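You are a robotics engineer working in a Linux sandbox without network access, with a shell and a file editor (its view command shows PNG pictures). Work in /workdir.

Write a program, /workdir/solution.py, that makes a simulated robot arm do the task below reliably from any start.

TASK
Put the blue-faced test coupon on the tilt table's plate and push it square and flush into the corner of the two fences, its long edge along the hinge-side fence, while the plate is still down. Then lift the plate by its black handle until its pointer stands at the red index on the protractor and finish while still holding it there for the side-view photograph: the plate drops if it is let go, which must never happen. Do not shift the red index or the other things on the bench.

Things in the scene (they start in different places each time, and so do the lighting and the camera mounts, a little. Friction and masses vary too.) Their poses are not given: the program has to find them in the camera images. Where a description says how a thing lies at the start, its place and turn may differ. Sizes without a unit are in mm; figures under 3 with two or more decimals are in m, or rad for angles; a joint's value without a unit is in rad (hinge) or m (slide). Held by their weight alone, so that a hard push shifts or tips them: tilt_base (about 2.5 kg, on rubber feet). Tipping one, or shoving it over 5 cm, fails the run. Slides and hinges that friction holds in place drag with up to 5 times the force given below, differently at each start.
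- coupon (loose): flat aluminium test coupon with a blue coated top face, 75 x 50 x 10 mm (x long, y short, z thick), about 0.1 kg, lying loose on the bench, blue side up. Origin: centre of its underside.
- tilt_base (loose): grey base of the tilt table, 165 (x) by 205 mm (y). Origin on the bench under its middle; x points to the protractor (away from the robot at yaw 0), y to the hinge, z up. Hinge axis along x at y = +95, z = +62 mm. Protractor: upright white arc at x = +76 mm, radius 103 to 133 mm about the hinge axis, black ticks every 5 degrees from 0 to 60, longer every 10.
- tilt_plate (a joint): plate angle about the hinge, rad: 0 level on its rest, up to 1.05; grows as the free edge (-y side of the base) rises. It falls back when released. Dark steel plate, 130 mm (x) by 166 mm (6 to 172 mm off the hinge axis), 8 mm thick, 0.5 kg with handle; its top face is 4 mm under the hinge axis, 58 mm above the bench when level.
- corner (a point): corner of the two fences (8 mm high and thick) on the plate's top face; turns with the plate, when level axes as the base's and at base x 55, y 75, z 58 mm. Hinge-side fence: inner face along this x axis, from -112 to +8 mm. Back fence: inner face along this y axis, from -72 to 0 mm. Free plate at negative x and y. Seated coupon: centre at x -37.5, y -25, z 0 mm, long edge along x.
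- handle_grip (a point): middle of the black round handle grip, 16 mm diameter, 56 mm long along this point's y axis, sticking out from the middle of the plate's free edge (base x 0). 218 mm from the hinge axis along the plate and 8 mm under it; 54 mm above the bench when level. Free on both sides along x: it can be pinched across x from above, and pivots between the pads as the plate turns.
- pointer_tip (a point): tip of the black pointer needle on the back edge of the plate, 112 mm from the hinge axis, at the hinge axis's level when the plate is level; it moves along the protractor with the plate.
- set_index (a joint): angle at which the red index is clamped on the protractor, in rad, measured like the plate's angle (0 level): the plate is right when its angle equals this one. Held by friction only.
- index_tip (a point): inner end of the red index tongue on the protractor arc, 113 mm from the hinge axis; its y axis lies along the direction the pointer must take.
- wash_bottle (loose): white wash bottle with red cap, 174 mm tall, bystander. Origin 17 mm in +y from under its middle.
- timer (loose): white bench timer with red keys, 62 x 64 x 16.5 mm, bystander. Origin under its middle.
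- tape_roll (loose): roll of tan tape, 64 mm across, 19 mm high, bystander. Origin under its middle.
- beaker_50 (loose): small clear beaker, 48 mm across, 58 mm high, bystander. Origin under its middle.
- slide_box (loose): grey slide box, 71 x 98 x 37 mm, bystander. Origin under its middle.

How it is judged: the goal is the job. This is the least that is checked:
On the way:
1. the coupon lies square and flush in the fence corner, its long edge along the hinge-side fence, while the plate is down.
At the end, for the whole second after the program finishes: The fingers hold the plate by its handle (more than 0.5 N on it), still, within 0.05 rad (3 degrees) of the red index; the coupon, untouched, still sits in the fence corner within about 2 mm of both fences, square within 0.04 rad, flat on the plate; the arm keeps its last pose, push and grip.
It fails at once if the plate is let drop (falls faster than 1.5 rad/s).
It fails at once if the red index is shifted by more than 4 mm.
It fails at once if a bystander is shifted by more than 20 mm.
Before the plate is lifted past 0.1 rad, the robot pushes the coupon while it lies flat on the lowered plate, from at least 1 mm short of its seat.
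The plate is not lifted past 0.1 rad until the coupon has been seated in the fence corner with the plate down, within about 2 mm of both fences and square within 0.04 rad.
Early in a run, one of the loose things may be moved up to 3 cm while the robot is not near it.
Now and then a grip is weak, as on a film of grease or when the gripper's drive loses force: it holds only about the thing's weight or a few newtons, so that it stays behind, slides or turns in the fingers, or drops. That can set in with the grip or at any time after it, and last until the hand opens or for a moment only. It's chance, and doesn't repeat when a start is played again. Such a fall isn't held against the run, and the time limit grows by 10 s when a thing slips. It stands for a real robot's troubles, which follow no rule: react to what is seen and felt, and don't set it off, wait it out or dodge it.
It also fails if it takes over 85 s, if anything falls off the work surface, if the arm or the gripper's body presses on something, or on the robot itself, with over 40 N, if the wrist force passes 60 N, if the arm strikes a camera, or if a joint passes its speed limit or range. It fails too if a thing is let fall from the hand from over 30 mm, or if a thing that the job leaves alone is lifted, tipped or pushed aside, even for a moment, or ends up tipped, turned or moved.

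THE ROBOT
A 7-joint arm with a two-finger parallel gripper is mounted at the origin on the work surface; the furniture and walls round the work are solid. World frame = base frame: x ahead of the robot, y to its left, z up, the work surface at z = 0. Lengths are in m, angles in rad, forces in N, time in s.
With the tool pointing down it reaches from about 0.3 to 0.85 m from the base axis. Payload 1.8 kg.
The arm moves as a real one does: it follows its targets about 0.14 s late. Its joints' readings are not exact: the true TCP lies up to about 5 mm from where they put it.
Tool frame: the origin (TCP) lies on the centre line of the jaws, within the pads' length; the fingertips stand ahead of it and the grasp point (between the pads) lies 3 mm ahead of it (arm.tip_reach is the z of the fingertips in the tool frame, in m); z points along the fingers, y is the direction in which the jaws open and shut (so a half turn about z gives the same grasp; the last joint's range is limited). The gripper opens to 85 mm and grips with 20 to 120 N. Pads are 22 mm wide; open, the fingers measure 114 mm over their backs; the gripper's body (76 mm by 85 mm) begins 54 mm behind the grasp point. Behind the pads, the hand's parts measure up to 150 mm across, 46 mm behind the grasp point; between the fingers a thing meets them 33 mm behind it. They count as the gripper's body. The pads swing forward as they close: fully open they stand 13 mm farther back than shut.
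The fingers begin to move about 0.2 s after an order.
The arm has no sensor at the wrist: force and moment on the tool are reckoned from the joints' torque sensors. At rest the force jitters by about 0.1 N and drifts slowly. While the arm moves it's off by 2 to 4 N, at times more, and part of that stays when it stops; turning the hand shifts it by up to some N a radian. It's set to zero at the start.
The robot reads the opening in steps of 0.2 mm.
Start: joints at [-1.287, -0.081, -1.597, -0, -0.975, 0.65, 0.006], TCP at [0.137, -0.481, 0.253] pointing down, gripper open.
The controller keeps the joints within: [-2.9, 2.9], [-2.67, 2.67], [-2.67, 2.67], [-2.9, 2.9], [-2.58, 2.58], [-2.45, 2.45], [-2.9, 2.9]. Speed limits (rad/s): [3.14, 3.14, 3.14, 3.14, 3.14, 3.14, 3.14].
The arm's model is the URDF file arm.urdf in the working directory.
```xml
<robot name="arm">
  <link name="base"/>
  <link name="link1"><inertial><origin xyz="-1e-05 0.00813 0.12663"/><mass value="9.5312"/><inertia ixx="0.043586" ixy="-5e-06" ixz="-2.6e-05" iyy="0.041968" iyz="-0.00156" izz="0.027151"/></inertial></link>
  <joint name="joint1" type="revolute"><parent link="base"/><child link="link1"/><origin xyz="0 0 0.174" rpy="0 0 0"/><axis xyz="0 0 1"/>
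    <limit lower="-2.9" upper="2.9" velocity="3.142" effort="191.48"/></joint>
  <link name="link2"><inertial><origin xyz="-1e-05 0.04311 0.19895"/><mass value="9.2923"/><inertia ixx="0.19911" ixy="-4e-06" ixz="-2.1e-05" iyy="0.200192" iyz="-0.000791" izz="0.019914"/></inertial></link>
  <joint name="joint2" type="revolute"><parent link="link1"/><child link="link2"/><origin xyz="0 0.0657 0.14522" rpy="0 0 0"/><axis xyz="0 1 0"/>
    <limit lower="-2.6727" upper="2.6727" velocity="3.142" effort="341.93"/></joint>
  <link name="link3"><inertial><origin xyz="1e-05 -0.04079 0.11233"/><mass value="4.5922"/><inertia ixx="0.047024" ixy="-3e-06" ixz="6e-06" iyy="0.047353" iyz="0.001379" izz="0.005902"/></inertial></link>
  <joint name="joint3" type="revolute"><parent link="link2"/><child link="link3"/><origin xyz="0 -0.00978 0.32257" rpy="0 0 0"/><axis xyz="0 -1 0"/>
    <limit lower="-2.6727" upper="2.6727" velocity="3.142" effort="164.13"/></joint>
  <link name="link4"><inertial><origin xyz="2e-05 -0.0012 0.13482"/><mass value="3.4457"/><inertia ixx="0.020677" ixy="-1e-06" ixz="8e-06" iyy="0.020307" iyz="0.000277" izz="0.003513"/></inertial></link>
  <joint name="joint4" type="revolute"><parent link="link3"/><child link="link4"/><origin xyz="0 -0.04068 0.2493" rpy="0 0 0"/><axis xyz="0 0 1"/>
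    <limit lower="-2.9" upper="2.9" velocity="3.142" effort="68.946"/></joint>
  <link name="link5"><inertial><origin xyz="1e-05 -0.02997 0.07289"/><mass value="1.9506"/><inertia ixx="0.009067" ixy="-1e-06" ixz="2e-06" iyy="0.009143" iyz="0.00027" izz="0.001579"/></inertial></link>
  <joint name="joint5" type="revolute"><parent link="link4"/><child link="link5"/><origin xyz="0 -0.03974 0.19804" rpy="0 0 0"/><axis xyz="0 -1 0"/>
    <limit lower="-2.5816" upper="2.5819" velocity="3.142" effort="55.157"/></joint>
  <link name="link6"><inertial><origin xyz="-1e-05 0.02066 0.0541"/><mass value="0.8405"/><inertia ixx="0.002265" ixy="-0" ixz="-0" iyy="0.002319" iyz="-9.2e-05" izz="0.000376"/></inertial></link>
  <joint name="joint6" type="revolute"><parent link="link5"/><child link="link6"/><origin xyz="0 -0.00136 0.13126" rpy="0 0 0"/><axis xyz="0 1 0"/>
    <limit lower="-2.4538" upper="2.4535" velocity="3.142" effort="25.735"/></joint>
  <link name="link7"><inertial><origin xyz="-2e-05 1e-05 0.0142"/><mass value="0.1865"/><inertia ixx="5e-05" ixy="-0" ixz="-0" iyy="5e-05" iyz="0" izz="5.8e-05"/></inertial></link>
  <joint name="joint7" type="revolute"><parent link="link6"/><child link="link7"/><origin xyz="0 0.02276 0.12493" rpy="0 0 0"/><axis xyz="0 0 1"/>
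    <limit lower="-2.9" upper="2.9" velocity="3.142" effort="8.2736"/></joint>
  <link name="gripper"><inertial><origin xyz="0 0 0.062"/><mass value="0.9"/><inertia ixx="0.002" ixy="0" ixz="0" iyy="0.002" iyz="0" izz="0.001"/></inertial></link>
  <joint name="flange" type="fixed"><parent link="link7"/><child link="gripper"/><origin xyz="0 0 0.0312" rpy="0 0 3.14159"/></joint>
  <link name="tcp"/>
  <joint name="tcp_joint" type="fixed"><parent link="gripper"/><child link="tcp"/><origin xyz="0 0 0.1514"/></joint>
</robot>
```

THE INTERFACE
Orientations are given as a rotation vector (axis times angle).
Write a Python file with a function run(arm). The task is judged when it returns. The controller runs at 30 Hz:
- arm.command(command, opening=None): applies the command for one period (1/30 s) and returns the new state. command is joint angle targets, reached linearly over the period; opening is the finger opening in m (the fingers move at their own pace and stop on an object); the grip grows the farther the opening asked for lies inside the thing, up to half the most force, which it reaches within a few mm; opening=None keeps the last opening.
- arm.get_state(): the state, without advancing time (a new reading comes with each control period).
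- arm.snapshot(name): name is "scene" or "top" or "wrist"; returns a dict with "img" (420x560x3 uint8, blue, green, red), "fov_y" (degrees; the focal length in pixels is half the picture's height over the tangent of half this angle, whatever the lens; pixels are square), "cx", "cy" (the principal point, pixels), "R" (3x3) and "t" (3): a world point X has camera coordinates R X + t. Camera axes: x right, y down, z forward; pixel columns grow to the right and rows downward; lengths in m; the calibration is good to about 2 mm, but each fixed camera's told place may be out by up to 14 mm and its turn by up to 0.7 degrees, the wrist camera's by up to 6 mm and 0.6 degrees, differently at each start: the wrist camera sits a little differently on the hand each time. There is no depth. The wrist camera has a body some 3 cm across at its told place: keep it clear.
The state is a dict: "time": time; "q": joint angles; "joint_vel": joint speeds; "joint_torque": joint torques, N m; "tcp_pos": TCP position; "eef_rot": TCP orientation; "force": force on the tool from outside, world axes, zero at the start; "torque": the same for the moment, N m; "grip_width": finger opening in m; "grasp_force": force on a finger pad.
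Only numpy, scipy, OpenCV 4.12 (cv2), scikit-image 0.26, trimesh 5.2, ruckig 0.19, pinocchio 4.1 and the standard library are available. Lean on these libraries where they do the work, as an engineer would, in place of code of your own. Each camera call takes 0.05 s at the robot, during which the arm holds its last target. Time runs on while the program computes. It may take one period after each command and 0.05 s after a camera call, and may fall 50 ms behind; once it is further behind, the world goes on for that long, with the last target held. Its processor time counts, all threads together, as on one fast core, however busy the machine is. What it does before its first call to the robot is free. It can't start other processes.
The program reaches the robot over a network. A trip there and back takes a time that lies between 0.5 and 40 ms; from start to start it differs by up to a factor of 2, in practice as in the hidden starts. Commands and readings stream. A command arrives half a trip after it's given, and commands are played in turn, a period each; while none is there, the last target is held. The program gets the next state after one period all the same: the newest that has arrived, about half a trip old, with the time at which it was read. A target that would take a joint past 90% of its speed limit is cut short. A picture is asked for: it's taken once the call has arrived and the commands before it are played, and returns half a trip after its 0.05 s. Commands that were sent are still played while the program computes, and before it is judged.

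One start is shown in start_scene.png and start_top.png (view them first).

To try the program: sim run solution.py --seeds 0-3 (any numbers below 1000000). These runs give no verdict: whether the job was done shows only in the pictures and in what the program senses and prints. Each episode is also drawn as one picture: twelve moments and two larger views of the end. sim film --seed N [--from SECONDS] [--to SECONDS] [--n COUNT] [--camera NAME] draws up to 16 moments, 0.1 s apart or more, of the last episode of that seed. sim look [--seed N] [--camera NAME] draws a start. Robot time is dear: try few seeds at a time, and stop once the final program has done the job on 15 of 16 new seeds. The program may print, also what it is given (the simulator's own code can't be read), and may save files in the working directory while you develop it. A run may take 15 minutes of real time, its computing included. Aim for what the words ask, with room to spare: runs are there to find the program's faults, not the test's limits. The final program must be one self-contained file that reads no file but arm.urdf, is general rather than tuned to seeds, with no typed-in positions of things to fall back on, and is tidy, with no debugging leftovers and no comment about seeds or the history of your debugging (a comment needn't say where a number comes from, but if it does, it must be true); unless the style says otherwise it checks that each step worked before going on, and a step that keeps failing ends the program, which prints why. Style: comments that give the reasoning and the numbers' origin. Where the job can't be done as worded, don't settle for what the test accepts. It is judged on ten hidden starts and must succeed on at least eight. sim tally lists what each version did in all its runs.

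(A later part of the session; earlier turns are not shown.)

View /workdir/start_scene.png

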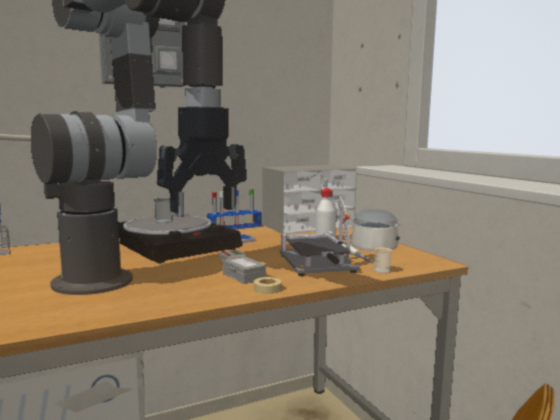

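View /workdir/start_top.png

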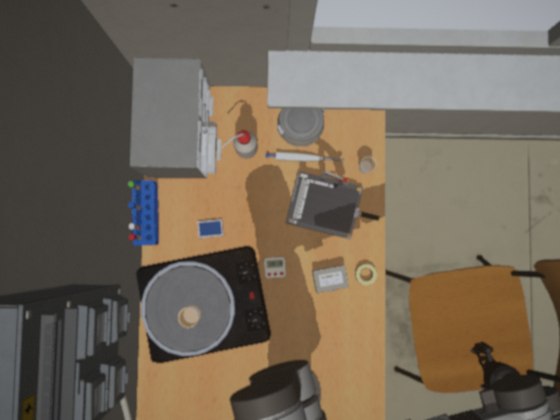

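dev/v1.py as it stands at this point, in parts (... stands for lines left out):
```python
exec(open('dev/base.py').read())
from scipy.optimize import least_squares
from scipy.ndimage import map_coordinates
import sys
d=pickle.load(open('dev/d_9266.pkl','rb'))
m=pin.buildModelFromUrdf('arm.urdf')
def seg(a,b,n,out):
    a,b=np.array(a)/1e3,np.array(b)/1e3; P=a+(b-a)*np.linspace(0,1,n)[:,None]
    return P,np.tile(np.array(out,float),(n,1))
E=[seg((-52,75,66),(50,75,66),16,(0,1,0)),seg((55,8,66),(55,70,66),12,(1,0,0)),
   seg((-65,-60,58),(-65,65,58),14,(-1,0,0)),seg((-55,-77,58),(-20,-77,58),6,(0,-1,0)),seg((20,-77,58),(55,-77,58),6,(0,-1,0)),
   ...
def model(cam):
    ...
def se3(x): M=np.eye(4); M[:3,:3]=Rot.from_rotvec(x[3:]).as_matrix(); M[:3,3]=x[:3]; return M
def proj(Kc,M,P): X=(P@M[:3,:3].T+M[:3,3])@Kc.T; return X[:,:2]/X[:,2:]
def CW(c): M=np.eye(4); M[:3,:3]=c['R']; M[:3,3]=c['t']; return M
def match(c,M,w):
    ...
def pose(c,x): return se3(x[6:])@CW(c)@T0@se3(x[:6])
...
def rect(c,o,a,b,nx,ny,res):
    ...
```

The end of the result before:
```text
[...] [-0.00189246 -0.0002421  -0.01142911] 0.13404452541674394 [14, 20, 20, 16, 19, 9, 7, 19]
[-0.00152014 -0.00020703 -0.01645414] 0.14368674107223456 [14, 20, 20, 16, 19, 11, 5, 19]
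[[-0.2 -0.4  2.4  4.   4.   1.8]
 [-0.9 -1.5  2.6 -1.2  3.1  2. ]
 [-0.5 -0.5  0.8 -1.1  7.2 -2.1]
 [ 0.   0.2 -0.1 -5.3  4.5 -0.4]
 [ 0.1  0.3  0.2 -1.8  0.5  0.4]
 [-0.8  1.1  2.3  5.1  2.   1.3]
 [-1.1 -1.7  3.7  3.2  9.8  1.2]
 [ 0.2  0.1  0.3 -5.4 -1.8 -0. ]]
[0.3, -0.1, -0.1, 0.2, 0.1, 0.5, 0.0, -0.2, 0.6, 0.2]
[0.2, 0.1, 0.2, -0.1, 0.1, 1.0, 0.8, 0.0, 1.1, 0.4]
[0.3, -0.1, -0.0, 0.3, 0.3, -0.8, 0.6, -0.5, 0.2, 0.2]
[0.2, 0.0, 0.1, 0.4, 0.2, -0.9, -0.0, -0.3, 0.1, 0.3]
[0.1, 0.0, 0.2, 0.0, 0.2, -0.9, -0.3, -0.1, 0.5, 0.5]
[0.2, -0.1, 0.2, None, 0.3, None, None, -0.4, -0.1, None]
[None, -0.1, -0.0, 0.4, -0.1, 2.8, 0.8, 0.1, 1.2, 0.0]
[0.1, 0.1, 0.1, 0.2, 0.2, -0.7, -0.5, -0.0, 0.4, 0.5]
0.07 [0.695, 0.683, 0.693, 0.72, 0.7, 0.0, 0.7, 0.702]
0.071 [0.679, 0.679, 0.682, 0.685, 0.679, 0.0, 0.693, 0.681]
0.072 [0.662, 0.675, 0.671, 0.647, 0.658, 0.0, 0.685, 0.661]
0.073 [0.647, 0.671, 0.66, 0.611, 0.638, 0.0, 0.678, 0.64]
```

```bash
cd /workdir; cat > solution.py <<'E'
"""Seat a test coupon in the fence corner of a tilt table, then hold the plate at the red index.

1. The top camera finds the table and the coupon roughly.
2. Three wrist views of the table calibrate the wrist camera's mount and give the index angle.
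3. The coupon is laid on the plate clear of the fences and pushed home, fence by fence.
4. The handle is pinched and swung about the hinge; the wrist camera checks the plate's angle.

Sideways positions come from fitting edge models to wrist pictures. Heights come from touch,
because the joint readings can be 5 mm out and the coupon is only 10 mm thick.
Units are m, rad, N and s. Sizes are the task's own unless a comment says otherwise.
"""
from collections import namedtuple

import cv2
import numpy as np
import pinocchio as pin
from ruckig import InputParameter, Ruckig, Synchronization, Trajectory
from scipy.ndimage import map_coordinates
from scipy.optimize import least_squares
from scipy.spatial.transform import Rotation

cv2.setNumThreads(1)        # all threads' time is charged, so more of them gain nothing

DT = 1 / 30
TIME_LIMIT = 85.0

# The tilt table, in the frame of its base.
HINGE = np.array([0.0, 0.095, 0.062])
PLATE_Z = 0.058
CORNER = np.array([0.055, 0.075])
HANDLE = np.array([0.0, -0.123, 0.054])
HANDLE_WIDTH = 0.016
TICK_X, TONGUE_X, POINTER_X = 0.0738, 0.071, 0.0695     # measured by parallax in wrist pictures
# Boxes (low corner, high corner) that the hand must keep out of. The hinge bearings, the index
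# clamp and the top of the arc are rounded up from wrist pictures.
PLATE_BOX = ((-0.083, -0.103, 0.0), (0.083, 0.103, PLATE_Z))
RAISED_BOXES = (((-0.080, 0.083, 0.0), (0.080, 0.107, 0.076)),      # hinge
                ((-0.057, 0.075, 0.0), (0.063, 0.083, 0.066)),      # hinge-side fence
                ((0.055, -0.017, 0.0), (0.072, 0.083, 0.066)),      # back fence and pointer
                ((-0.016, -0.151, 0.0), (0.016, -0.077, 0.062)),    # handle
                ((0.066, -0.065, 0.0), (0.086, 0.060, 0.190)))      # protractor and index

COUPON = np.array([0.075, 0.050])
COUPON_HEIGHT = 0.010
BLUE_FACE = np.array([0.069, 0.044])    # measured: a bare rim 3 mm wide runs round the coating
# Where the coupon is laid down: wholly on the plate, with room for an opened finger before the
# hinge-side fence and for the hand's 75 mm half width before the protractor.
LAY_DOWN = np.array([-0.020, 0.020])
SEAT_GAP, SEAT_YAW = 0.001, 0.02        # half of what the task allows
ANGLE_TOLERANCE = 0.012                 # a quarter of what the task allows

# The hand.
MAX_OPENING = 0.085
PAD_HALF_WIDTH = 0.011
FINGER_TIP_THICKNESS = 0.008            # estimated from wrist pictures
GRASP_DEPTH = 0.003                     # grasp point ahead of the TCP
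WRIST_RANGE = 2.75                      # the last joint's 2.9 rad less a margin
SQUEEZE = 0.010                         # ordering this far inside a thing gives the full grip
FIRM_GRIP = 15.0                        # the gripper's least sound grip is 20 N
TRAVEL_Z = 0.235                        # fingertips 25 mm above the protractor, the tallest thing
# With the jaws across the table's y the camera hangs over the protractor; leaning the hand back
# by this much takes it 30 mm inward and 15 mm up.
PLATE_LEAN = 0.2
# Leaning this far from the plate's normal keeps the pointer in view during the lift.
HANDLE_LEAN = 0.5
# Above the 2 to 4 N force error, and far below the table's weight of 30 N.
TOUCH_FORCE = 5.0
CRASH_FORCE = 25.0
CREEP_SPEED = 0.012                     # the arm's 0.14 s lag is then under 2 mm


class StepFailed(Exception):
    """A step did not work, but the job can be taken up again after a fresh look."""


class JobFailed(Exception):
    """The job cannot go on."""


# ------------------------------------------------------------------------------------ geometry

def rigid(shift=(0, 0, 0), turn=(0, 0, 0)):
    """4x4 transform from a translation and a rotation vector."""
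    matrix = np.eye(4)
    matrix[:3, :3] = pin.exp3(np.asarray(turn, float))
    matrix[:3, 3] = shift
    return matrix


def planar(x, y, yaw, z=0.0):
    return rigid((x, y, z), (0, 0, yaw))


def apply(matrix, points):
    return np.asarray(points) @ matrix[:3, :3].T + matrix[:3, 3]


def yaw_of(matrix):
    return np.arctan2(matrix[1, 0], matrix[0, 0])


def wrap(angle, period=2 * np.pi):
    return (angle + period / 2) % period - period / 2


def tilted(angle):
    """Moves points of the level plate to where they are with the plate at this angle."""
    return rigid(HINGE, (-angle, 0, 0)) @ rigid(-HINGE)


def on_arc(x, radius, angle):
    """Points at a radius and plate angle about the hinge axis."""
    x, radius, angle = np.broadcast_arrays(x, radius, angle)
    return np.stack([x, HINGE[1] - radius * np.cos(angle), HINGE[2] + radius * np.sin(angle)], -1)


def hand_frame(pose):
    """TCP frame of a hand pose (x, y, z, yaw, lean).

    Yaw is the bearing of the camera's side of the hand. Lean is a turn about the jaws' axis,
    away from pointing down, that swings the fingertips toward that side.
    """
    return planar(pose[0], pose[1], pose[3], pose[2]) @ rigid(turn=(0, -pose[4], 0)) \
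        @ np.diag([1.0, -1.0, -1.0, 1.0])


def shifted(pose, shift):
    return pose + np.r_[shift, 0, 0]


def at_height(pose, z):
    return np.r_[pose[:2], z, pose[3:]]


def box_distance(points, box):
    return np.linalg.norm(points - np.clip(points, *box), axis=-1)


# -------------------------------------------------------------------------------------- vision

# Sample points on an object's edges, their tangents, and the direction of the brighter side.
# A zero direction marks a thin dark line, whose middle is sought.
Edges = namedtuple("Edges", "points tangents bright")


def edge(start, end, count, bright=(0, 0, 0)):
    """Samples of a straight edge whose ends are given in mm."""
    points = np.linspace(start, end, count) / 1000
    tangent = (points[-1] - points[0]) / np.linalg.norm(points[-1] - points[0])
    return Edges(points, np.tile(tangent, (count, 1)), np.tile(np.array(bright, float), (count, 1)))


def join(*parts):
    return Edges(*(np.vstack(field) for field in zip(*parts)))


def plate_edges(eye):
    """Edges that turn with the plate, as seen from the point eye.

    The light comes from above, so the contrast is at the rims of top faces: bright fences, dark
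    plate. The round handle's outline depends on the viewpoint.
    """
    sight = (eye - HANDLE) * [1, 0, 1]
    sine = HANDLE_WIDTH / 2 / np.linalg.norm(sight)
    sight /= np.linalg.norm(sight)
    across = np.sqrt(1 - sine ** 2) * np.cross([0, 1, 0], sight)
    handle = [edge(8 * out + [0, -100, 54], 8 * out + [0, -143, 54], 8, out)
              for out in (sine * sight + across, sine * sight - across)]
    return join(edge((-52, 75, 66), (50, 75, 66), 18, (0, 1, 0)),
                edge((55, 8, 66), (55, 70, 66), 12, (1, 0, 0)),
                edge((63, 8, 66), (63, 70, 66), 8, (-1, 0, 0)),
                edge((-65, -70, 58), (-65, 65, 58), 16, (-1, 0, 0)),
                edge((65, -70, 58), (65, -45, 58), 4, (1, 0, 0)),
                edge((-58, -77, 58), (-20, -77, 58), 6, (0, -1, 0)),
                edge((20, -77, 58), (58, -77, 58), 6, (0, -1, 0)),
                *handle)


# The ticks begin at a radius of 105 mm and run to 114 mm, the long ones to 121 mm (measured).
TICKS = join(*(edge(1000 * on_arc(TICK_X, 0.108, np.radians(degrees)),
                    1000 * on_arc(TICK_X, 0.111 if degrees % 10 else 0.118, np.radians(degrees)), 2)
               for degrees in range(0, 61, 5)))
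POINTER = edge(1000 * on_arc(POINTER_X, 0.105, 0.0), 1000 * on_arc(POINTER_X, 0.110, 0.0), 4)


def face_edges():
    """Outline of the coupon's blue face about its middle; the inside is the bluer side."""
    x, y = 500 * BLUE_FACE
    return join(*(edge((3 - x, s * y, 0), (x - 3, s * y, 0), 14, (0, -s, 0)) for s in (-1, 1)),
                *(edge((s * x, 3 - y, 0), (s * x, y - 3, 0), 10, (-s, 0, 0)) for s in (-1, 1)))


class View:
    """One picture. `camera` takes world points to camera coordinates."""

    def __init__(self, shot, correction=np.eye(4)):
        self.image = shot["img"]
        focal = self.image.shape[0] / 2 / np.tan(np.radians(shot["fov_y"]) / 2)
        self.lens = np.array([[focal, 0, shot["cx"]], [0, focal, shot["cy"]], [0, 0, 1]])
        self.told = np.vstack([np.c_[shot["R"], shot["t"]], [0, 0, 0, 1]])
        self.camera = correction @ self.told
        blue, green, red = cv2.split(self.image.astype(np.float32))
        self.grey = np.maximum(np.maximum(blue, green), red)
        self.blueness = np.maximum(blue - red, 0)
        self.redness = np.maximum(red - 2 * green, 0)       # zero on the orange bench
        hsv = cv2.cvtColor(self.image, cv2.COLOR_BGR2HSV)
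        self.blue = cv2.inRange(hsv, (95, 90, 30), (130, 255, 255))
        self.bench = cv2.inRange(hsv, (6, 75, 0), (35, 255, 255))

    def project(self, matrix, points):
        pixels = apply(matrix, points) @ self.lens.T
        return pixels[..., :2] / pixels[..., 2:]

    def plane_to_pixels(self, matrix, z):
        """Homography from the plane at height z of the frame that `matrix` places."""
        return self.lens @ np.c_[matrix[:3, :2], apply(matrix, (0, 0, z))]

    def edge_pixels(self, matrix, edges):
        """Where the edge samples should appear: pixels, tangents, normals to the bright side."""
        pixels = self.project(matrix, edges.points)
        along = self.project(matrix, edges.points + 1e-3 * edges.tangents) - pixels
        along /= np.linalg.norm(along, axis=1, keepdims=True)
        normals = along[:, ::-1] * [1, -1]
        to_bright = self.project(matrix, edges.points + 1e-3 * edges.bright) - pixels
        normals[(to_bright * normals).sum(1) < 0] *= -1
        return pixels, along, normals


def sample(channel, pixels):
    """Interpolated pixel values; NaN outside the picture."""
    return map_coordinates(channel, [pixels[..., 1], pixels[..., 0]], order=1, cval=np.nan)


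def match_edges(view, channel, matrix, edges, window):
    """Seek each sample's edge within `window` pixels; returns points, pixels and normals."""
    pixels, along, normals = view.edge_pixels(matrix, edges)
    steps = np.arange(-window - 2, window + 2.1, 0.5)
    grid = pixels[:, None] + steps[:, None] * normals[:, None]
    profile = sum(sample(channel, grid + side * along[:, None]) for side in (-1, 0, 1)) / 3
    is_line = ~edges.bright.any(1, keepdims=True)
    response = np.where(is_line, (profile[:, 6:] + profile[:, :-6]) / 2 - profile[:, 3:-3],
                        profile[:, 5:-1] - profile[:, 1:-5])
    response = np.nan_to_num(response)
    best = response[:, 1:-1].argmax(1) + 1
    before, peak, after = (response[np.arange(len(best)), best + i] for i in (-1, 0, 1))
    offset = steps[3:-3][best] + 0.25 * (before - after) / np.minimum(before - 2 * peak + after, -1e-6)
    found = (peak > 8) & (peak >= before) & (peak >= after)     # 8 grey levels is well above noise
    return edges.points[found], (pixels + offset[:, None] * normals)[found], normals[found]


def fit_edges(view, channel, parts, spread, windows):
    """Fit parameters so that the models' edges lie on the picture's.

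    Each part is (edges, function from the parameters to the part's camera-frame pose). The
    parameters start at zero and are expected within `spread` of it. Returns them with the
    number of each part's samples that end within a pixel of an edge.
    """
    spread = np.asarray(spread)
    values = np.zeros(len(spread))
    for window in windows:
        matches = [match_edges(view, channel, place(values), edges, window) for edges, place in parts]
        scale = max(window / 4, 0.5)

        def misses(x):
            return [((view.project(place(x), points) - pixels) * normals).sum(1)
                    for (_, place), (points, pixels, normals) in zip(parts, matches)]

        def cost(x):
            # Cauchy loss on the pixels alone: shadows and fingers give false matches.
            miss = np.concatenate(misses(x))
            return np.r_[np.sign(miss) * scale * np.sqrt(np.log1p((miss / scale) ** 2)), x / spread]

        values = least_squares(cost, values, x_scale=spread, ftol=1e-4, max_nfev=15).x
    return values, [int((abs(miss) < 1).sum()) for miss in misses(values)]


def best_placement(view, matrix, edges, candidates):
    """Index of the candidate set of edge points that lies on the most edges of the picture."""
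    smooth = cv2.GaussianBlur(view.grey, (0, 0), 1.5)
    slopes = [np.pad(slope, 1) for slope in np.gradient(smooth)]
    normals = view.edge_pixels(matrix, edges)[2]
    pixels = np.rint(view.project(matrix, candidates)).astype(int) + 1
    row = pixels[..., 1].clip(0, slopes[0].shape[0] - 1)
    column = pixels[..., 0].clip(0, slopes[0].shape[1] - 1)
    slope = slopes[1][row, column] * normals[:, 0] + slopes[0][row, column] * normals[:, 1]
    # Capped, so that many plain edges outvote a few glaring ones.
    return slope.clip(0, 10).sum(-1).argmax()


def visible_plate_edges(view, matrix):
    """The plate's edges, less those beside the coupon, whose bright rim mimics a fence."""
    edges = plate_edges(np.linalg.inv(matrix)[:3, 3])
    rim = 0.006 * view.lens[0, 0] / apply(matrix, edges.points)[:, 2]
    to_blue = sample(cv2.distanceTransform(~view.blue, cv2.DIST_L2, 3), view.project(matrix, edges.points))
    return Edges(*(field[~(to_blue < rim + 2)] for field in edges))


def fit_table(view, table, search):
    """Pose of the table, plate down, near the guess `table`; None if it is not seen there.

    With `search` the guess may be 45 mm and 0.2 rad out: the top camera's error, or a shove.
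    """
    if search:
        edges = plate_edges(np.linalg.inv(view.camera @ table)[:3, 3])
        shifts = np.mgrid[-15:16, -15:16, :1].reshape(3, -1).T * 0.003
        yaws = np.linspace(-0.2, 0.2, 11)
        candidates = np.vstack([apply(planar(0, 0, yaw), edges.points) + shifts[:, None] for yaw in yaws])
        turn, shift = divmod(best_placement(view, view.camera @ table, edges, candidates), len(shifts))
        table = table @ planar(*shifts[shift, :2], yaws[turn])
    spread = [0.01, 0.01, 0.004, 0.01, 0.01, 0.05]
    # The ticks repeat every few pixels, so they join in only once the plate has fixed the pose.
    for ticks, windows in (((), (7, 4)), ((TICKS,), (2.5, 2))):
        start = view.camera @ table
        parts = [(edges, lambda x: start @ rigid(x[:3], x[3:]))
                 for edges in (visible_plate_edges(view, start), *ticks)]
        values, hits = fit_edges(view, view.grey, parts, spread, windows)
        table = table @ rigid(values[:3], values[3:])
    return table if hits[0] >= 30 else None


def fit_plate_angle(view, table, expected):
    """The plate's angle in a picture taken while its handle is held; None if it is not seen."""
    start = view.camera @ table
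    edges = plate_edges(np.linalg.inv(start @ tilted(expected))[:3, 3])
    angles = np.arange(-0.01, expected + 0.06, 0.005)
    candidates = np.array([apply(tilted(angle - expected), edges.points) for angle in angles])
    angle = angles[best_placement(view, start @ tilted(expected), edges, candidates)]

    def base(x):
        return start @ rigid(x[:3], x[3:6])

    def plate(x):
        return base(x) @ tilted(angle + x[6])

    parts = [(visible_plate_edges(view, start @ tilted(angle)), plate), (POINTER, plate), (TICKS, base)]
    values, hits = fit_edges(view, view.grey, parts, [0.002] * 3 + [0.005] * 3 + [0.03], (5, 3, 2))
    return angle + values[6] if hits[0] >= 12 else None


def read_index(view, table):
    """Angle of the red tongue where it crosses the scale; None if it is not seen."""
    angles = np.arange(0, 1.1, 0.002)
    pixels = view.project(view.camera @ table, on_arc(TONGUE_X, np.linspace(0.116, 0.125, 10)[:, None], angles))
    red = np.nan_to_num(sample(view.redness, pixels)).mean(0)
    if red.max() < 15:
        return None
    weight = (red - 0.3 * red.max()).clip(0) * (abs(angles - angles[red.argmax()]) < 0.06)
    return np.average(angles, weights=weight)


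def blue_rectangle(view, frame, z):
    """Pose of the blue patch most like the coupon's face at height z of `frame`, or None.

    The blue tube rack and the pipette's button are told from it by their size.
    """
    to_plane = np.linalg.inv(view.plane_to_pixels(view.camera @ frame, z))
    best, least = None, 0.025
    for outline in cv2.findContours(view.blue, cv2.RETR_EXTERNAL, cv2.CHAIN_APPROX_SIMPLE)[0]:
        corners = cv2.perspectiveTransform(outline.astype(np.float32), to_plane)
        centre, size, degrees = cv2.minAreaRect(corners)
        misfit = abs(np.sort(size)[::-1] - BLUE_FACE).sum()
        if misfit < least and cv2.contourArea(corners) > 0.7 * size[0] * size[1]:
            yaw = np.radians(degrees + 90 * (size[0] < size[1]))
            best, least = planar(*centre, wrap(yaw, np.pi), z), misfit
    return best


def fit_coupon(view, table):
    """The coupon's face in the table's frame, and whether it lies flat; None if it is not seen."""
    for support in (PLATE_Z, 0.0):
        face = blue_rectangle(view, table, support + COUPON_HEIGHT)
        if face is not None and (support > 0) == (box_distance(face[:3, 3] * [1, 1, 0], PLATE_BOX) == 0):
            start = view.camera @ table @ face
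            parts = [(face_edges(), lambda x: start @ planar(*x))]
            values, hits = fit_edges(view, view.blueness, parts, [0.01, 0.01, 0.2], (6, 3, 3))
            return face @ planar(*values), hits[0] >= 36        # three quarters of the outline
    return None


def table_from_above(view):
    """Rough pose of the table: a bench-free rectangle with a handle and bench all round it."""
    cell, half = 0.004, 44
    grid = np.array([[cell, 0, 0.1], [0, cell, -0.7], [0, 0, 1]])       # covers the arm's reach
    bench = cv2.warpPerspective(view.bench, view.plane_to_pixels(view.camera, 0.04) @ grid, (220, 350),
                                flags=cv2.INTER_LINEAR | cv2.WARP_INVERSE_MAP).astype(np.float32) / 255
    cells = np.mgrid[-half:half + 1, -half:half + 1, :1].T[0] * cell
    found = []
    for yaw in np.arange(-np.pi, np.pi, 0.07):
        x, y, _ = np.moveaxis(apply(planar(0, 0, -yaw), cells), -1, 0)
        base = (abs(x) < 0.080) & (abs(y) < 0.100)
        handle = (abs(x) < 0.008) & (y < -0.100) & (y > -0.150)
        ring = (abs(x) < 0.105) & (abs(y) < 0.125) & ((abs(x) > 0.087) | (abs(y) > 0.107)) & ~handle
        template = ring / ring.sum() - base / base.sum() - 0.2 * handle / handle.sum()
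        _, score, _, place = cv2.minMaxLoc(cv2.matchTemplate(bench, template.astype(np.float32), cv2.TM_CCORR))
        found.append((score, *(grid @ [place[0] + half, place[1] + half, 1])[:2], yaw))
    score, *pose = max(found)
    return planar(*pose) if score > 0.4 else None


def calibrate(views, tables):
    """Hand-eye calibration from views at different hand yaws and the table pose fitted in each.

    Returns the correction to the told camera pose, the table's pose, and the largest sideways
    disagreement left, which is large if the table moved between the views.
    """
    marks = np.array([[*CORNER, PLATE_Z], [-0.065, 0.075, PLATE_Z], HANDLE, on_arc(TICK_X, 0.113, 0.5)])
    seen = [apply(view.camera @ table, marks) for view, table in zip(views, tables)]
    start = planar(*tables[-1][:2, 3], yaw_of(tables[-1]))
    # The mount is told to within 6 mm and 0.6 degrees; the table stands flat on the bench.
    spread = np.array([0.004] * 3 + [0.006] * 3 + [0.1, 0.1, 0.003, 0.005, 0.005, 1.0])

    def poses(x):
        return rigid(x[:3], x[3:6]), start @ rigid(x[6:9], x[9:])

    def misses(x):
        correction, table = poses(x)
        return np.array([apply(correction @ view.told @ table, marks) for view in views]) - seen

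    values = least_squares(lambda x: np.r_[(misses(x) / [0.001, 0.001, 0.002]).ravel(), x / spread],
                           np.zeros(12), x_scale=spread).x
    return *poses(values), np.linalg.norm(misses(values).mean(1)[:, :2], axis=1).max()


# -------------------------------------------------------------------------------------- motion

class Robot:
    """The arm, commanded in hand poses (see hand_frame)."""

    def __init__(self, arm):
        self.arm = arm
        self.model = pin.buildModelFromUrdf("arm.urdf")
        self.data = self.model.createData()
        self.tcp = self.model.getFrameId("tcp")
        self.state = arm.get_state()
        self.joints = np.array(self.state["q"])
        self.wrist_bend = self.joints[5]
        frame = self.forward(self.joints)
        self.pose = np.r_[frame[:3, 3], yaw_of(frame), 0.0]
        self.opening = MAX_OPENING

    def forward(self, joints):
        pin.framesForwardKinematics(self.model, self.data, joints)
        return self.data.oMf[self.tcp].homogeneous.copy()

    def inverse(self, pose):
        """Joints for a pose near the present one; the spare joint keeps its starting bend."""
        goal, joints = hand_frame(pose), self.joints.copy()
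        free = np.arange(7) != 5
        for _ in range(20):
            frame = self.forward(joints)
            error = np.r_[goal[:3, 3] - frame[:3, 3], pin.log3(goal[:3, :3] @ frame[:3, :3].T)]
            if abs(error).max() < 1e-5:
                break
            jacobian = pin.computeFrameJacobian(self.model, self.data, joints, self.tcp,
                                                pin.LOCAL_WORLD_ALIGNED)[:, free]
            joints[free] += np.linalg.solve(jacobian.T @ jacobian + 1e-6 * np.eye(6), jacobian.T @ error)
        if abs(error).max() > 1e-3 or (abs(joints) > self.model.upperPositionLimit - 0.02).any():
            raise JobFailed("a pose is out of the arm's reach")
        return joints

    def tip_depth(self, opening, lean):
        """How far the lowest corner of the pads lies under the TCP."""
        # The pads swing on an arc, 13 mm back when fully open; the power law follows that arc.
        reach = self.arm.tip_reach - 0.013 * (opening / MAX_OPENING) ** 2.5
        return reach * np.cos(lean) + PAD_HALF_WIDTH * abs(np.sin(lean))

    def step(self, pose):
        self.joints = self.inverse(pose)
        self.pose = np.array(pose)
        self.state = self.arm.command(self.joints, self.opening)

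    def wait(self, seconds):
        for _ in range(round(seconds / DT)):
            self.step(self.pose)

    def set_opening(self, opening):
        """Order the fingers and wait until they have stopped."""
        self.opening = opening
        self.wait(0.35)         # they start 0.2 s after the order
        for _ in range(12):
            before = self.state["grip_width"]
            self.wait(0.1)
            if abs(self.state["grip_width"] - before) < 0.0003:
                break

    def holds(self, width):
        return abs(self.state["grip_width"] - width) < 0.004

    @staticmethod
    def profile(start, goal, speed, acceleration):
        """Jerk-limited straight path from rest to rest, one point per control period."""
        plan, path = InputParameter(len(start)), Trajectory(len(start))
        plan.current_position, plan.target_position = list(start), list(goal)
        plan.max_velocity, plan.max_acceleration = speed, acceleration
        plan.max_jerk = [8 * limit for limit in acceleration]
        plan.synchronization = Synchronization.Phase
        Ruckig(len(start)).calculate(plan, path)
        return [np.array(path.at_time(min(time, path.duration))[0])
                for time in np.arange(DT, path.duration + DT, DT)]

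    def move(self, goal, speed=0.4, check=None):
        """Straight move through free space; `check` is called every period."""
        before = np.array(self.state["force"])
        for pose in self.profile(self.pose, goal, [speed] * 3 + [2.0, 1.0], [1.2] * 3 + [5.0, 3.0]):
            self.step(pose)
            if np.linalg.norm(self.state["force"] - before) > CRASH_FORCE:
                self.step(np.r_[self.state["tcp_pos"], self.pose[3:]])
                raise StepFailed("the hand ran into something")
            if check:
                check()

    def feel(self, direction, distance, free=0.0):
        """Advance until something resists; returns the TCP's position there, or None.

        The first `free` metres are taken faster. The force error depends on which way the
        joints turn, so the zero is taken once the arm is under way.
        """
        direction = np.asarray(direction, float)
        start, gone, readings = self.pose, 0.0, []
        while gone < distance:
            gone += DT * np.clip(4 * (free - gone), CREEP_SPEED, 3 * CREEP_SPEED)
            self.step(shifted(start, gone * direction))
            readings.append(-self.state["force"] @ direction)
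            if len(readings) > 12:
                resisted = np.mean(readings[-2:]) - np.median(readings[7:12]) > TOUCH_FORCE
            else:
                resisted = readings[-1] - readings[0] > 2 * TOUCH_FORCE
            if resisted:
                contact = np.array(self.state["tcp_pos"])
                # The target has run ahead of the arm; pull it back so the force stops growing.
                self.step(shifted(start, ((contact - start[:3]) @ direction) * direction))
                return contact
        return None


# ----------------------------------------------------------------------------------------- job

Grasp = namedtuple("Grasp", "pose width opening")
DOWN = (0, 0, -1)


class Job:
    def __init__(self, arm):
        self.arm = arm
        self.robot = Robot(arm)
        self.correction = np.eye(4)     # of the wrist camera's told pose
        self.table = None               # the table's pose
        self.index = None               # angle of the red index
        self.coupon_at = None           # where the coupon is thought to be
        self.top = None                 # the first top view, a map of the clutter
        self.top_shift = None           # adds to true positions to give those seen in it
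        self.height_error = 0.0         # felt less nominal height of a surface
        self.plate_felt = False
        self.pushed = False

    def say(self, text):
        print(f"{self.robot.state['time']:5.1f} s  {text}")

    # ---- looking

    def pose_at(self, x, y, z, yaw=0.0, lean=0.0):
        """Hand pose from one given in the table's frame, z being the height above the bench."""
        return np.r_[apply(self.table, (x, y, PLATE_Z))[:2], z + self.height_error,
                     yaw_of(self.table) + yaw, lean]

    def travel(self, goal):
        """Rise, cross above everything on the bench, and come down to the goal."""
        robot = self.robot
        if robot.pose[2] < TRAVEL_Z - 0.015:
            robot.move(at_height(robot.pose, TRAVEL_Z))
        robot.move(at_height(goal, max(goal[2], TRAVEL_Z - 0.015)))
        robot.move(goal)

    def look(self, settle=0.3):
        self.robot.wait(settle)
        return View(self.arm.snapshot("wrist"), self.correction)

    def update_table(self, view, search=False):
        """Follow a shift of the table; returns its full pose as this picture shows it."""
        seen = fit_table(view, self.table, search)
        if seen is None and not search:
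            seen = fit_table(view, self.table, True)
        if seen is None:
            raise StepFailed("the table is not where it was")
        change = np.linalg.inv(self.table) @ seen
        self.table = self.table @ planar(*apply(change, (0, 0, PLATE_Z))[:2], yaw_of(change))
        return seen

    def survey(self):
        """Find the table and the coupon, calibrate the wrist camera and read the index."""
        self.top = View(self.arm.snapshot("top"))
        rough_table = table_from_above(self.top)
        rough_coupon = blue_rectangle(self.top, np.eye(4), COUPON_HEIGHT)
        if rough_table is None or rough_coupon is None:
            raise JobFailed("the top camera does not show the table and the coupon")
        self.table = rough_table
        # A half turn of the hand separates the mount's error from the table's position; the
        # leaning view faces the protractor.
        stations = [(-0.03, -0.04, TRAVEL_Z, -np.pi / 2, 0.0), (-0.07, -0.01, 0.22, 0.0, 0.45),
                    (-0.02, -0.03, TRAVEL_Z, np.pi / 2, 0.0)]
        for _ in range(3):
            views, tables = [], []
            for station in stations:
                self.travel(self.pose_at(*station))
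                view = self.look()
                seen = fit_table(view, self.table, search=True)
                if seen is not None:
                    self.table = planar(*seen[:2, 3], yaw_of(seen))
                    views.append(view)
                    tables.append(seen)
            stations.reverse()
            if len(views) < 3:
                self.say("the table was missed in a view")
                continue
            correction, table, disagreement = calibrate(views, tables)
            angles = [angle for angle in map(read_index, views, tables) if angle is not None]
            if disagreement < 0.002 and len(angles) >= 2 and np.diff(np.sort(angles)).min() < 0.02:
                self.correction, self.table, self.index = correction, table, np.median(angles)
                self.top_shift = (rough_table - table)[:3, 3] * [1, 1, 0]
                self.coupon_at = rough_coupon[:3, 3] - self.top_shift
                self.say(f"index at {self.index:.3f} rad (views: {np.round(angles, 3)}); "
                         f"views agree to {1000 * disagreement:.1f} mm")
                return
            self.say(f"the views disagree by {1000 * disagreement:.1f} mm; index {np.round(angles, 3)}")
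        raise JobFailed("the table could not be measured")

    def inspect_plate(self):
        """Look straight down on the fence corner; returns what fit_coupon does."""
        self.travel(self.pose_at(-0.045, 0.0, 0.18, 0.0, PLATE_LEAN))
        view = self.look()
        return fit_coupon(view, self.update_table(view))

    def find_coupon(self):
        """Look where the coupon should be, and then round about."""
        self.robot.opening = MAX_OPENING
        local = apply(np.linalg.inv(self.table), self.coupon_at)
        if box_distance(local * [1, 1, 0], PLATE_BOX) == 0:
            found = self.inspect_plate()
            if found:
                return found
        for shift in ((0, 0), (0, 0.08), (-0.08, 0), (0, -0.08), (0.08, 0)):
            # The hand stays 40 mm short, so that the fingers hide nothing.
            self.travel(np.r_[self.coupon_at[:2] + shift - [0.04, 0], TRAVEL_Z, 0, 0])
            found = fit_coupon(self.look(), self.table)
            if found:
                return found
        raise JobFailed("the coupon's blue face is nowhere to be seen")

    # ---- carrying the coupon

    def choose_grasp(self, face):
        """The pinch of the coupon, out of four, that leaves the hand the most room."""
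        on_plate = face[2, 3] > PLATE_Z
        boxes = RAISED_BOXES + (() if on_plate else (PLATE_BOX,))
        world = self.table @ face
        # Whatever is not bench, coupon or table in the top view may be tall.
        free = self.top.bench | cv2.dilate(self.own_blue(), np.ones((9, 9), np.uint8))
        outline = [(x, y, z) for x in (-0.11, 0.11) for y in (-0.16, 0.125) for z in (0.0, 0.08)]
        outline = self.top.project(self.top.camera, apply(self.table, outline) + self.top_shift)
        cv2.fillConvexPoly(free, cv2.convexHull(outline.astype(np.int32)), 255)
        to_clutter = cv2.distanceTransform(cv2.medianBlur(free, 3), cv2.DIST_L2, 3)
        bearing = np.arctan2(world[1, 3], world[0, 3])
        options = []
        for quarter in range(4):
            lengthwise = quarter % 2
            width = COUPON[1 - lengthwise]
            opening = min(width + 0.014, MAX_OPENING)
            lean = 0.0 if lengthwise else PLATE_LEAN
            turn = wrap(yaw_of(world) + quarter * np.pi / 2 - bearing)
            if abs(turn) > WRIST_RANGE:
                continue
            depth = self.robot.tip_depth(opening, lean)
            pose = np.r_[world[:2, 3], face[2, 3] - COUPON_HEIGHT + depth, bearing + turn, lean]
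            # Centre the pads, not the TCP, on the coupon.
            pose[:2] -= (depth - COUPON_HEIGHT / 2) * np.tan(lean) * np.array([np.cos(pose[3]), np.sin(pose[3])])
            # Balls (x, y, z, radius) round the fingertips, knuckles, body and, last, the camera.
            balls = np.array([ball for s in (-1, 1) for ball in (
                (0, s * (opening / 2 + 0.005), 0.010, 0.010), (0, s * (opening / 2 + 0.022), -0.045, 0.013),
                (0, s * 0.058, -0.080, 0.015), (s * 0.022, 0, -0.070, 0.022))] + [(0.084, -0.020, -0.120, 0.018)])
            centres = apply(hand_frame(pose), balls[:, :3])
            local = apply(np.linalg.inv(self.table), centres)
            room = np.min([box_distance(local, box) for box in boxes], axis=0) - balls[:, 3]
            mapped = centres + self.top_shift
            metres_per_pixel = apply(self.top.camera, mapped)[:, 2] / self.top.lens[0, 0]
            clutter = sample(to_clutter, self.top.project(self.top.camera, mapped)) * metres_per_pixel - balls[:, 3]
            # Room beyond 20 mm is worth nothing. The table's shape is known, so it counts most;
            # the clutter may well be lower than the camera. Across the short side the open
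            # fingers have more play.
            score = (4 * min(room.min(), 0.02) + 2 * min(np.nanmin(clutter[:-1]), 0.02)
                     + np.fmin(clutter[-1], 0.02) - 0.015 * lengthwise - 0.002 * abs(turn))
            if room.min() > 0.002:
                options.append((score, Grasp(pose, width, opening)))
        if not options:
            raise JobFailed("there is no room for the hand at the coupon")
        return max(options, key=lambda option: option[0])[1]

    def own_blue(self):
        """Mask of the coupon's face in the first top view."""
        face = blue_rectangle(self.top, np.eye(4), COUPON_HEIGHT)
        outline = self.top.project(self.top.camera @ face, face_edges().points)
        return cv2.fillConvexPoly(np.zeros_like(self.top.blue), cv2.convexHull(outline.astype(np.int32)), 255)

    def touch_down(self, pose, what):
        """Lower the hand onto a surface it would meet at `pose`, and learn the height error."""
        expected = pose[2] + self.height_error
        margin = 0.008 if self.height_error else 0.012      # smaller once a surface has been felt
        self.robot.move(at_height(pose, expected + margin), speed=0.2)
        self.robot.wait(0.15)
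        contact = self.robot.feel(DOWN, 2 * margin)
        if contact is None:
            raise StepFailed(f"{what} was not felt")
        return contact[2] - pose[2]

    def pick(self, face):
        """Pinch the coupon; returns the grasp, with the TCP's height above the coupon's underside."""
        robot = self.robot
        grasp = self.choose_grasp(face)
        robot.opening = grasp.opening
        self.travel(shifted(grasp.pose, (0, 0, 0.09)))
        # A last look from close by, in case the coupon has been moved meanwhile.
        found = fit_coupon(self.look(), self.table)
        if found is None:
            raise StepFailed("the coupon is not under the hand")
        change = np.linalg.inv(face) @ found[0]
        if np.linalg.norm(change[:2, 3]) > 0.008:
            self.coupon_at = (self.table @ found[0])[:3, 3]
            raise StepFailed("the coupon has moved")
        pose = shifted(grasp.pose, (self.table @ found[0] - self.table @ face)[:3, 3] * [1, 1, 0])
        pose[3] += wrap(yaw_of(change), np.pi)
        robot.move(shifted(pose, (0, 0, 0.07)))
        error = self.touch_down(pose, "the surface under the coupon")
        if error > 0.007:
            raise StepFailed("a finger came down on top of something")
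        self.height_error = error
        # The pads swing down as they close; they are to end 1 mm above the surface.
        height = robot.tip_depth(grasp.width, pose[4]) + 0.001
        robot.move(at_height(pose, face[2, 3] - COUPON_HEIGHT + error + height))
        robot.set_opening(grasp.width - SQUEEZE)
        if not robot.holds(grasp.width) or robot.state["grasp_force"] < FIRM_GRIP:
            raise StepFailed(f"no firm grip on the coupon ({1000 * robot.state['grip_width']:.0f} mm, "
                             f"{robot.state['grasp_force']:.0f} N)")
        return grasp._replace(pose=pose), height

    def lay_on_plate(self, face):
        """Carry the coupon to the plate and lay it down, long edge along the hinge."""
        robot = self.robot
        grasp, height = self.pick(face)

        def check():
            if not robot.holds(grasp.width):
                raise StepFailed("the coupon slipped from the fingers")
            self.coupon_at = robot.state["tcp_pos"] * np.array([1, 1, 0])

        yaw = 0.0
        if grasp.width == COUPON[0]:
            yaw = np.copysign(np.pi / 2, robot.pose[3] - yaw_of(self.table))
        # Carried low, 25 mm over the hinge, so that a slip is a short fall. The hand turns away
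        # from the protractor and then comes in along the plate's near side.
        carry = 0.100 + height
        robot.move(at_height(robot.pose, carry + self.height_error), speed=0.2, check=check)
        y = face[1, 3] if face[2, 3] > PLATE_Z else np.copysign(max(abs(face[1, 3]), 0.15), face[1, 3])
        robot.move(self.pose_at(LAY_DOWN[0] - 0.01, y, carry, yaw, grasp.pose[4]), check=check)
        robot.move(self.pose_at(LAY_DOWN[0] - 0.01, LAY_DOWN[1], carry + 0.02, yaw, grasp.pose[4]), check=check)
        self.update_table(self.look(), search=True)
        x = LAY_DOWN[0] - (height - COUPON_HEIGHT / 2) * np.tan(grasp.pose[4])
        pose = at_height(self.pose_at(x, LAY_DOWN[1], 0, yaw, grasp.pose[4]), PLATE_Z + height)
        robot.move(shifted(pose, (0, 0, 0.035)), check=check)
        self.touch_down(pose, "the plate")
        robot.set_opening(grasp.opening)
        self.say("coupon laid on the plate")

    # ---- seating the coupon

    @staticmethod
    def seat_errors(face):
        """The coupon's gaps to the back and the hinge-side fence, and how far it is off square."""
        return CORNER - COUPON / 2 - face[:2, 3], wrap(yaw_of(face), np.pi)

    def push(self, centre, skew, axis):
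        """Push the coupon along the table's x (axis 0) or y (1) until a fence stops it."""
        robot = self.robot
        robot.opening = opening = 0.016     # two fingertips apart push the short edge steadily
        depth = robot.tip_depth(opening, PLATE_LEAN)
        # From the middle of the fingertips to the part that pushes.
        front = (PAD_HALF_WIDTH, opening / 2 + FINGER_TIP_THICKNESS)[axis]
        run_up = 0.008 + abs(np.sin(skew)) * 0.02
        start = centre - [self.arm.tip_reach * np.sin(PLATE_LEAN), 0]
        start[axis] -= COUPON[axis] / 2 + front + run_up
        pose = at_height(self.pose_at(*start, 0, 0.0, PLATE_LEAN), PLATE_Z + depth)
        hover = pose[2] + self.height_error + 0.022         # 12 mm over the coupon
        robot.move(at_height(pose, hover), speed=0.3)
        if not self.plate_felt and axis == 1:       # behind the short edge there may be no plate
            error = self.touch_down(pose, "the plate")
            if abs(error - self.height_error) > 0.005:
                raise StepFailed("the fingers did not come down on the plate")
            self.height_error, self.plate_felt = error, True
        robot.move(shifted(pose, (0, 0, self.height_error + 0.002)), speed=0.15)
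        robot.wait(0.15)
        direction = planar(0, 0, yaw_of(self.table))[:3, axis]
        way = run_up + CORNER[axis] - COUPON[axis] / 2 - centre[axis]
        begin = robot.pose[:3]
        contact = robot.feel(direction, way + 0.010, free=way - 0.003)
        self.pushed = True
        robot.move(shifted(robot.pose, -0.005 * direction))
        robot.move(at_height(robot.pose, hover))
        if contact is None:
            raise StepFailed("the push met no fence")
        self.say(f"pushed along {'xy'[axis]}, stopped {1000 * ((contact - begin) @ direction - way):+.1f} mm "
                 "from the expected place")

    def seat_coupon(self):
        """Bring the coupon into the corner, deciding each time by what the camera sees."""
        for _ in range(7):
            face, flat = self.find_coupon()
            self.coupon_at = (self.table @ face)[:3, 3]
            gaps, skew = self.seat_errors(face)
            # It can be pushed if it lies flat before both fences and they will square it.
            if not (face[2, 3] > PLATE_Z and flat and abs(skew) < 0.4 and -0.002 < gaps.min() and gaps.max() < 0.07):
                self.lay_on_plate(face)
                continue
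            self.say(f"coupon's gaps {np.round(1000 * gaps, 1)} mm, {skew:.3f} rad off square")
            if self.pushed and gaps.max() < SEAT_GAP and abs(skew) < SEAT_YAW:
                return
            centre = face[:2, 3].copy()
            if gaps[1] > SEAT_GAP or abs(skew) > SEAT_YAW or not self.pushed:
                self.push(centre, skew, 1)
                centre[1], skew = CORNER[1] - COUPON[1] / 2, 0.0
            if gaps[0] > SEAT_GAP:
                self.push(centre, skew, 0)
        raise JobFailed("the coupon would not seat")

    # ---- lifting the plate

    def handle_pose(self, angle):
        """Hand pose on the handle. The hand turns with the plate, so nothing has to slide."""
        point = apply(tilted(angle), HANDLE)
        pose = self.pose_at(*point, np.pi / 2, HANDLE_LEAN - angle)
        return shifted(pose, -GRASP_DEPTH * hand_frame(pose)[:3, 2])

    def grip_handle(self):
        robot = self.robot
        robot.opening = 0.045
        back = -hand_frame(self.handle_pose(0))[:3, 2]
        self.travel(shifted(self.handle_pose(0), 0.07 * back))
        self.update_table(self.look())
        robot.move(shifted(self.handle_pose(0), 0.04 * back))
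        robot.move(self.handle_pose(0), speed=0.1)
        robot.wait(0.2)
        robot.set_opening(HANDLE_WIDTH - SQUEEZE)
        if not self.handle_held():
            raise StepFailed(f"no firm grip on the handle ({1000 * robot.state['grip_width']:.0f} mm, "
                             f"{robot.state['grasp_force']:.0f} N)")

    def handle_held(self):
        return self.robot.holds(HANDLE_WIDTH) and self.robot.state["grasp_force"] > FIRM_GRIP

    def swing(self, start, goal):
        """Carry the hand round the hinge; stops if the grip fails. Returns the angle reached."""
        angle = start
        for (angle,) in self.robot.profile([start], [goal], [0.4], [1.5]):
            self.robot.step(self.handle_pose(angle))
            if not self.handle_held():
                break
        return angle

    def lower_plate(self, angle, slip):
        """Set the plate back on its rest before the fingers open; it hangs `slip` below the hand."""
        robot = self.robot
        before = robot.state["force"][2]
        for (angle,) in robot.profile([angle], [min(angle, max(slip, 0) + 0.04)], [0.6], [2.0]):
            robot.step(self.handle_pose(angle))
            if not robot.holds(HANDLE_WIDTH) or robot.state["force"][2] - before > 3 * TOUCH_FORCE:
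                return
        robot.feel(DOWN, (angle + 0.01) * (HINGE[1] - HANDLE[1]))

    def lift_plate(self):
        """Raise the plate to the index in stages, checking by camera that it comes along."""
        robot = self.robot
        self.grip_handle()
        hand = plate = 0.0
        steady = 0
        for _ in range(12):
            # A low first stage tests the grip while a fall would be only 15 mm.
            stage = min(self.index - plate, 0.3 if hand else 0.07)
            if abs(stage) > ANGLE_TOLERANCE:
                hand, steady = self.swing(hand, hand + stage), 0
            if not self.handle_held():
                reason = "the grip on the handle gave way"
                break
            before, plate = plate, fit_plate_angle(self.look(0.4), self.table, hand)
            if plate is None:
                plate, reason = hand, "the plate was not seen"
                break
            self.say(f"hand at {hand:.3f} rad, plate at {plate:.3f} rad")
            if abs(hand - plate) > 0.03:        # 6.5 mm at the handle, a third of the way off the pads
                reason = "the handle slid in the fingers"
                break
            # Done when the plate has been seen at the index twice running, without creeping.
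            steady = steady + 1 if abs(self.index - plate) <= ANGLE_TOLERANCE else 0
            if steady >= 2 and abs(plate - before) < 0.004 and self.handle_held():
                return
        else:
            reason = "the plate would not stay at the index"
        if robot.holds(HANDLE_WIDTH):
            self.lower_plate(hand, hand - plate if self.handle_held() else 0.0)
        raise StepFailed(reason)

    # ---- the whole job

    def let_go(self):
        """Open the fingers a little after a failed step and back out along them."""
        robot = self.robot
        robot.set_opening(min(max(robot.state["grip_width"] + 0.014, 0.045), MAX_OPENING))
        if robot.pose[2] < TRAVEL_Z:
            robot.move(shifted(robot.pose, -0.04 * hand_frame(robot.pose)[:3, 2]), speed=0.15)

    def run(self):
        self.survey()
        for _ in range(5):
            try:
                self.seat_coupon()
                self.lift_plate()
                self.say("holding the plate at the index")
                return
            except StepFailed as failure:
                self.say(f"starting over: {failure}")
                self.let_go()
        raise JobFailed("too many steps failed")


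def run(arm):
    try:
        Job(arm).run()
    except JobFailed as failure:
        print(f"Stopped: {failure}.")
E
cat > dev/hook.py <<'E'

import pickle as _pk, traceback as _tb, time as _tm
_run=run
class _Log:
    def __init__(s,arm): s.a=arm; s.tip_reach=arm.tip_reach; s.log=[]; s.shots=[]
    def get_state(s): return s.a.get_state()
    def command(s,q,o=None):
        st=s.a.command(q,o); s.log.append((np.array(q),o,st)); return st
    def snapshot(s,n):
        c=s.a.snapshot(n); c['name']=n; c['time']=s.log[-1][2]['time'] if s.log else 0; 
        if JOB: c['table']=JOB[0].table; c['corr']=JOB[0].correction; c['herr']=JOB[0].height_error
        s.shots.append(c); return c
JOB=[]
def run(arm):
    L=_Log(arm)
    try:
        JOB.append(Job(L)); JOB[0].run()
    except Exception: print(_tb.format_exc())
    j=JOB[0]; name='dev/run_%d.pkl'%round((j.index or 0)*1e4)
    print(name,'corr',np.round(j.correction[:3,3]*1e3,1),'tab',np.round(j.table[:3,3],4),round(yaw_of(j.table),3),'herr',round(j.height_error*1e3,1))
    _pk.dump(dict(log=L.log,shots=L.shots,index=j.index),open(name,'wb'))
E
cat > dev/go.sh <<'E'
cd /workdir; cat solution.py dev/hook.py > dev/logged.py; sim run dev/logged.py --seeds $1
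E
cat > dev/t1.py <<'E'
import sys; sys.path.insert(0,'.')
from solution import *
import pickle,time
d=pickle.load(open('dev/d_9266.pkl','rb'))
top=View(d['top']); T=table_from_above(top); print(T[:3,3],yaw_of(T),d['T']); print(blue_rectangle(top,np.eye(4),.01)[:3,3])
vs=[View(v) for v in d['views']]; ts=[]
for v in vs[:8]:
    t=time.time(); s=fit_table(v,T,True); ts.append(s); print(None if s is None else (np.round(s[:3,3],4),round(yaw_of(s),3),read_index(v,s)),time.time()-t)
for I in ((0,2,4),(1,2,4),(0,3,7)):
    c,T2,e=calibrate([vs[i] for i in I],[ts[i] for i in I]); print(np.round(c[:3,3],4),np.round(T2[:3,3],4),e)
v=View(d['views'][8],c); f=fit_coupon(v,T2); print(f)
for i in (1,3,4,8):
    v=View(d['views'][i],c); f,_=fit_coupon(v,T2); M=v.camera@T2@f
    E=face_edges(); P,q,n=match_edges(v,v.blueness,M,E,4); Hi=np.linalg.inv(v.plane_to_pixels(M,0)); Q=cv2.perspectiveTransform(q[None],Hi)[0]
    a=abs(abs(P[:,1])-.022)<1e-6; print(f[:3,3],2*np.median(abs(Q[~a,0])),2*np.median(abs(Q[a,1])))
for xp in (.068,.069,.070):
  o=[]
  for i in (1,2,3,4,6):
    E=edge(1000*on_arc(xp,.104,0.),1000*on_arc(xp,.110,0.),4); M=vs[i].camera@ts[i]; P,q,n=match_edges(vs[i],vs[i].grey,M,E,2); o.append(np.round(np.median(((vs[i].project(M,P)-q)*n).sum(1)),2))
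  print(xp,o)
E
python dev/t1.py
```

```text
[0.584 0.016 0.   ] -0.1315926535898 (0.8688861131668091, 0.582, 0.018000000000000016, np.float64(-0.1315926535898))
[0.51818419 0.17954826 0.01      ]
(array([0.5742, 0.0093, 0.005 ]), np.float64(-0.128), np.float64(0.6785343367248367)) 2.780620813369751
(array([0.5726, 0.0081, 0.0062]), np.float64(-0.127), np.float64(0.6785344413173308)) 0.3598809242248535
(array([0.57  , 0.0101, 0.0023]), np.float64(-0.131), np.float64(0.6836768846094815)) 0.2506899833679199
(array([0.5707, 0.0112, 0.0016]), np.float64(-0.131), np.float64(0.6844126083429722)) 0.1845552921295166
(array([0.5699, 0.0072, 0.0025]), np.float64(-0.128), np.float64(0.6786210614072956)) 0.13922953605651855
(array([0.5694, 0.0083, 0.0051]), np.float64(-0.129), None) 0.1404275894165039
(array([0.5684, 0.0052, 0.0052]), np.float64(-0.128), np.float64(0.6882688330295881)) 0.14720511436462402
(array([0.57  , 0.007 , 0.0027]), np.float64(-0.128), np.float64(0.6816769786283272)) 0.15648317337036133
[-0.0019  0.0008 -0.0017] [0.5721 0.0081 0.0014] 0.00023279745210997224
[-0.0018  0.0009 -0.0024] [0.5721 0.0077 0.001 ] 0.00022561392390867317
[-0.0025  0.0004 -0.0017] [0.5722 0.0083 0.001 ] 0.0003997547666544296
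(array([[ 0.91320816, -0.40749338,  0.        , -0.09684441],
       [ 0.40749338,  0.91320816,  0.        ,  0.15842895],
       [ 0.        ,  0.        ,  1.        ,  0.01      ],
       [ 0.        ,  0.        ,  0.        ,  1.        ]]), False)
[-0.09274619  0.15821663  0.01      ] 0.06636079499711336 0.04268407823757873
[-0.09643418  0.15842237  0.01      ] 0.06609705212784922 0.04063485404369236
Traceback (most recent call last):
  File "/workdir/dev/t1.py", line 13, in <module>
    v=View(d['views'][i],c); f,_=fit_coupon(v,T2); M=v.camera@T2@f
                             ^^^
TypeError: cannot unpack non-iterable NoneType object
```

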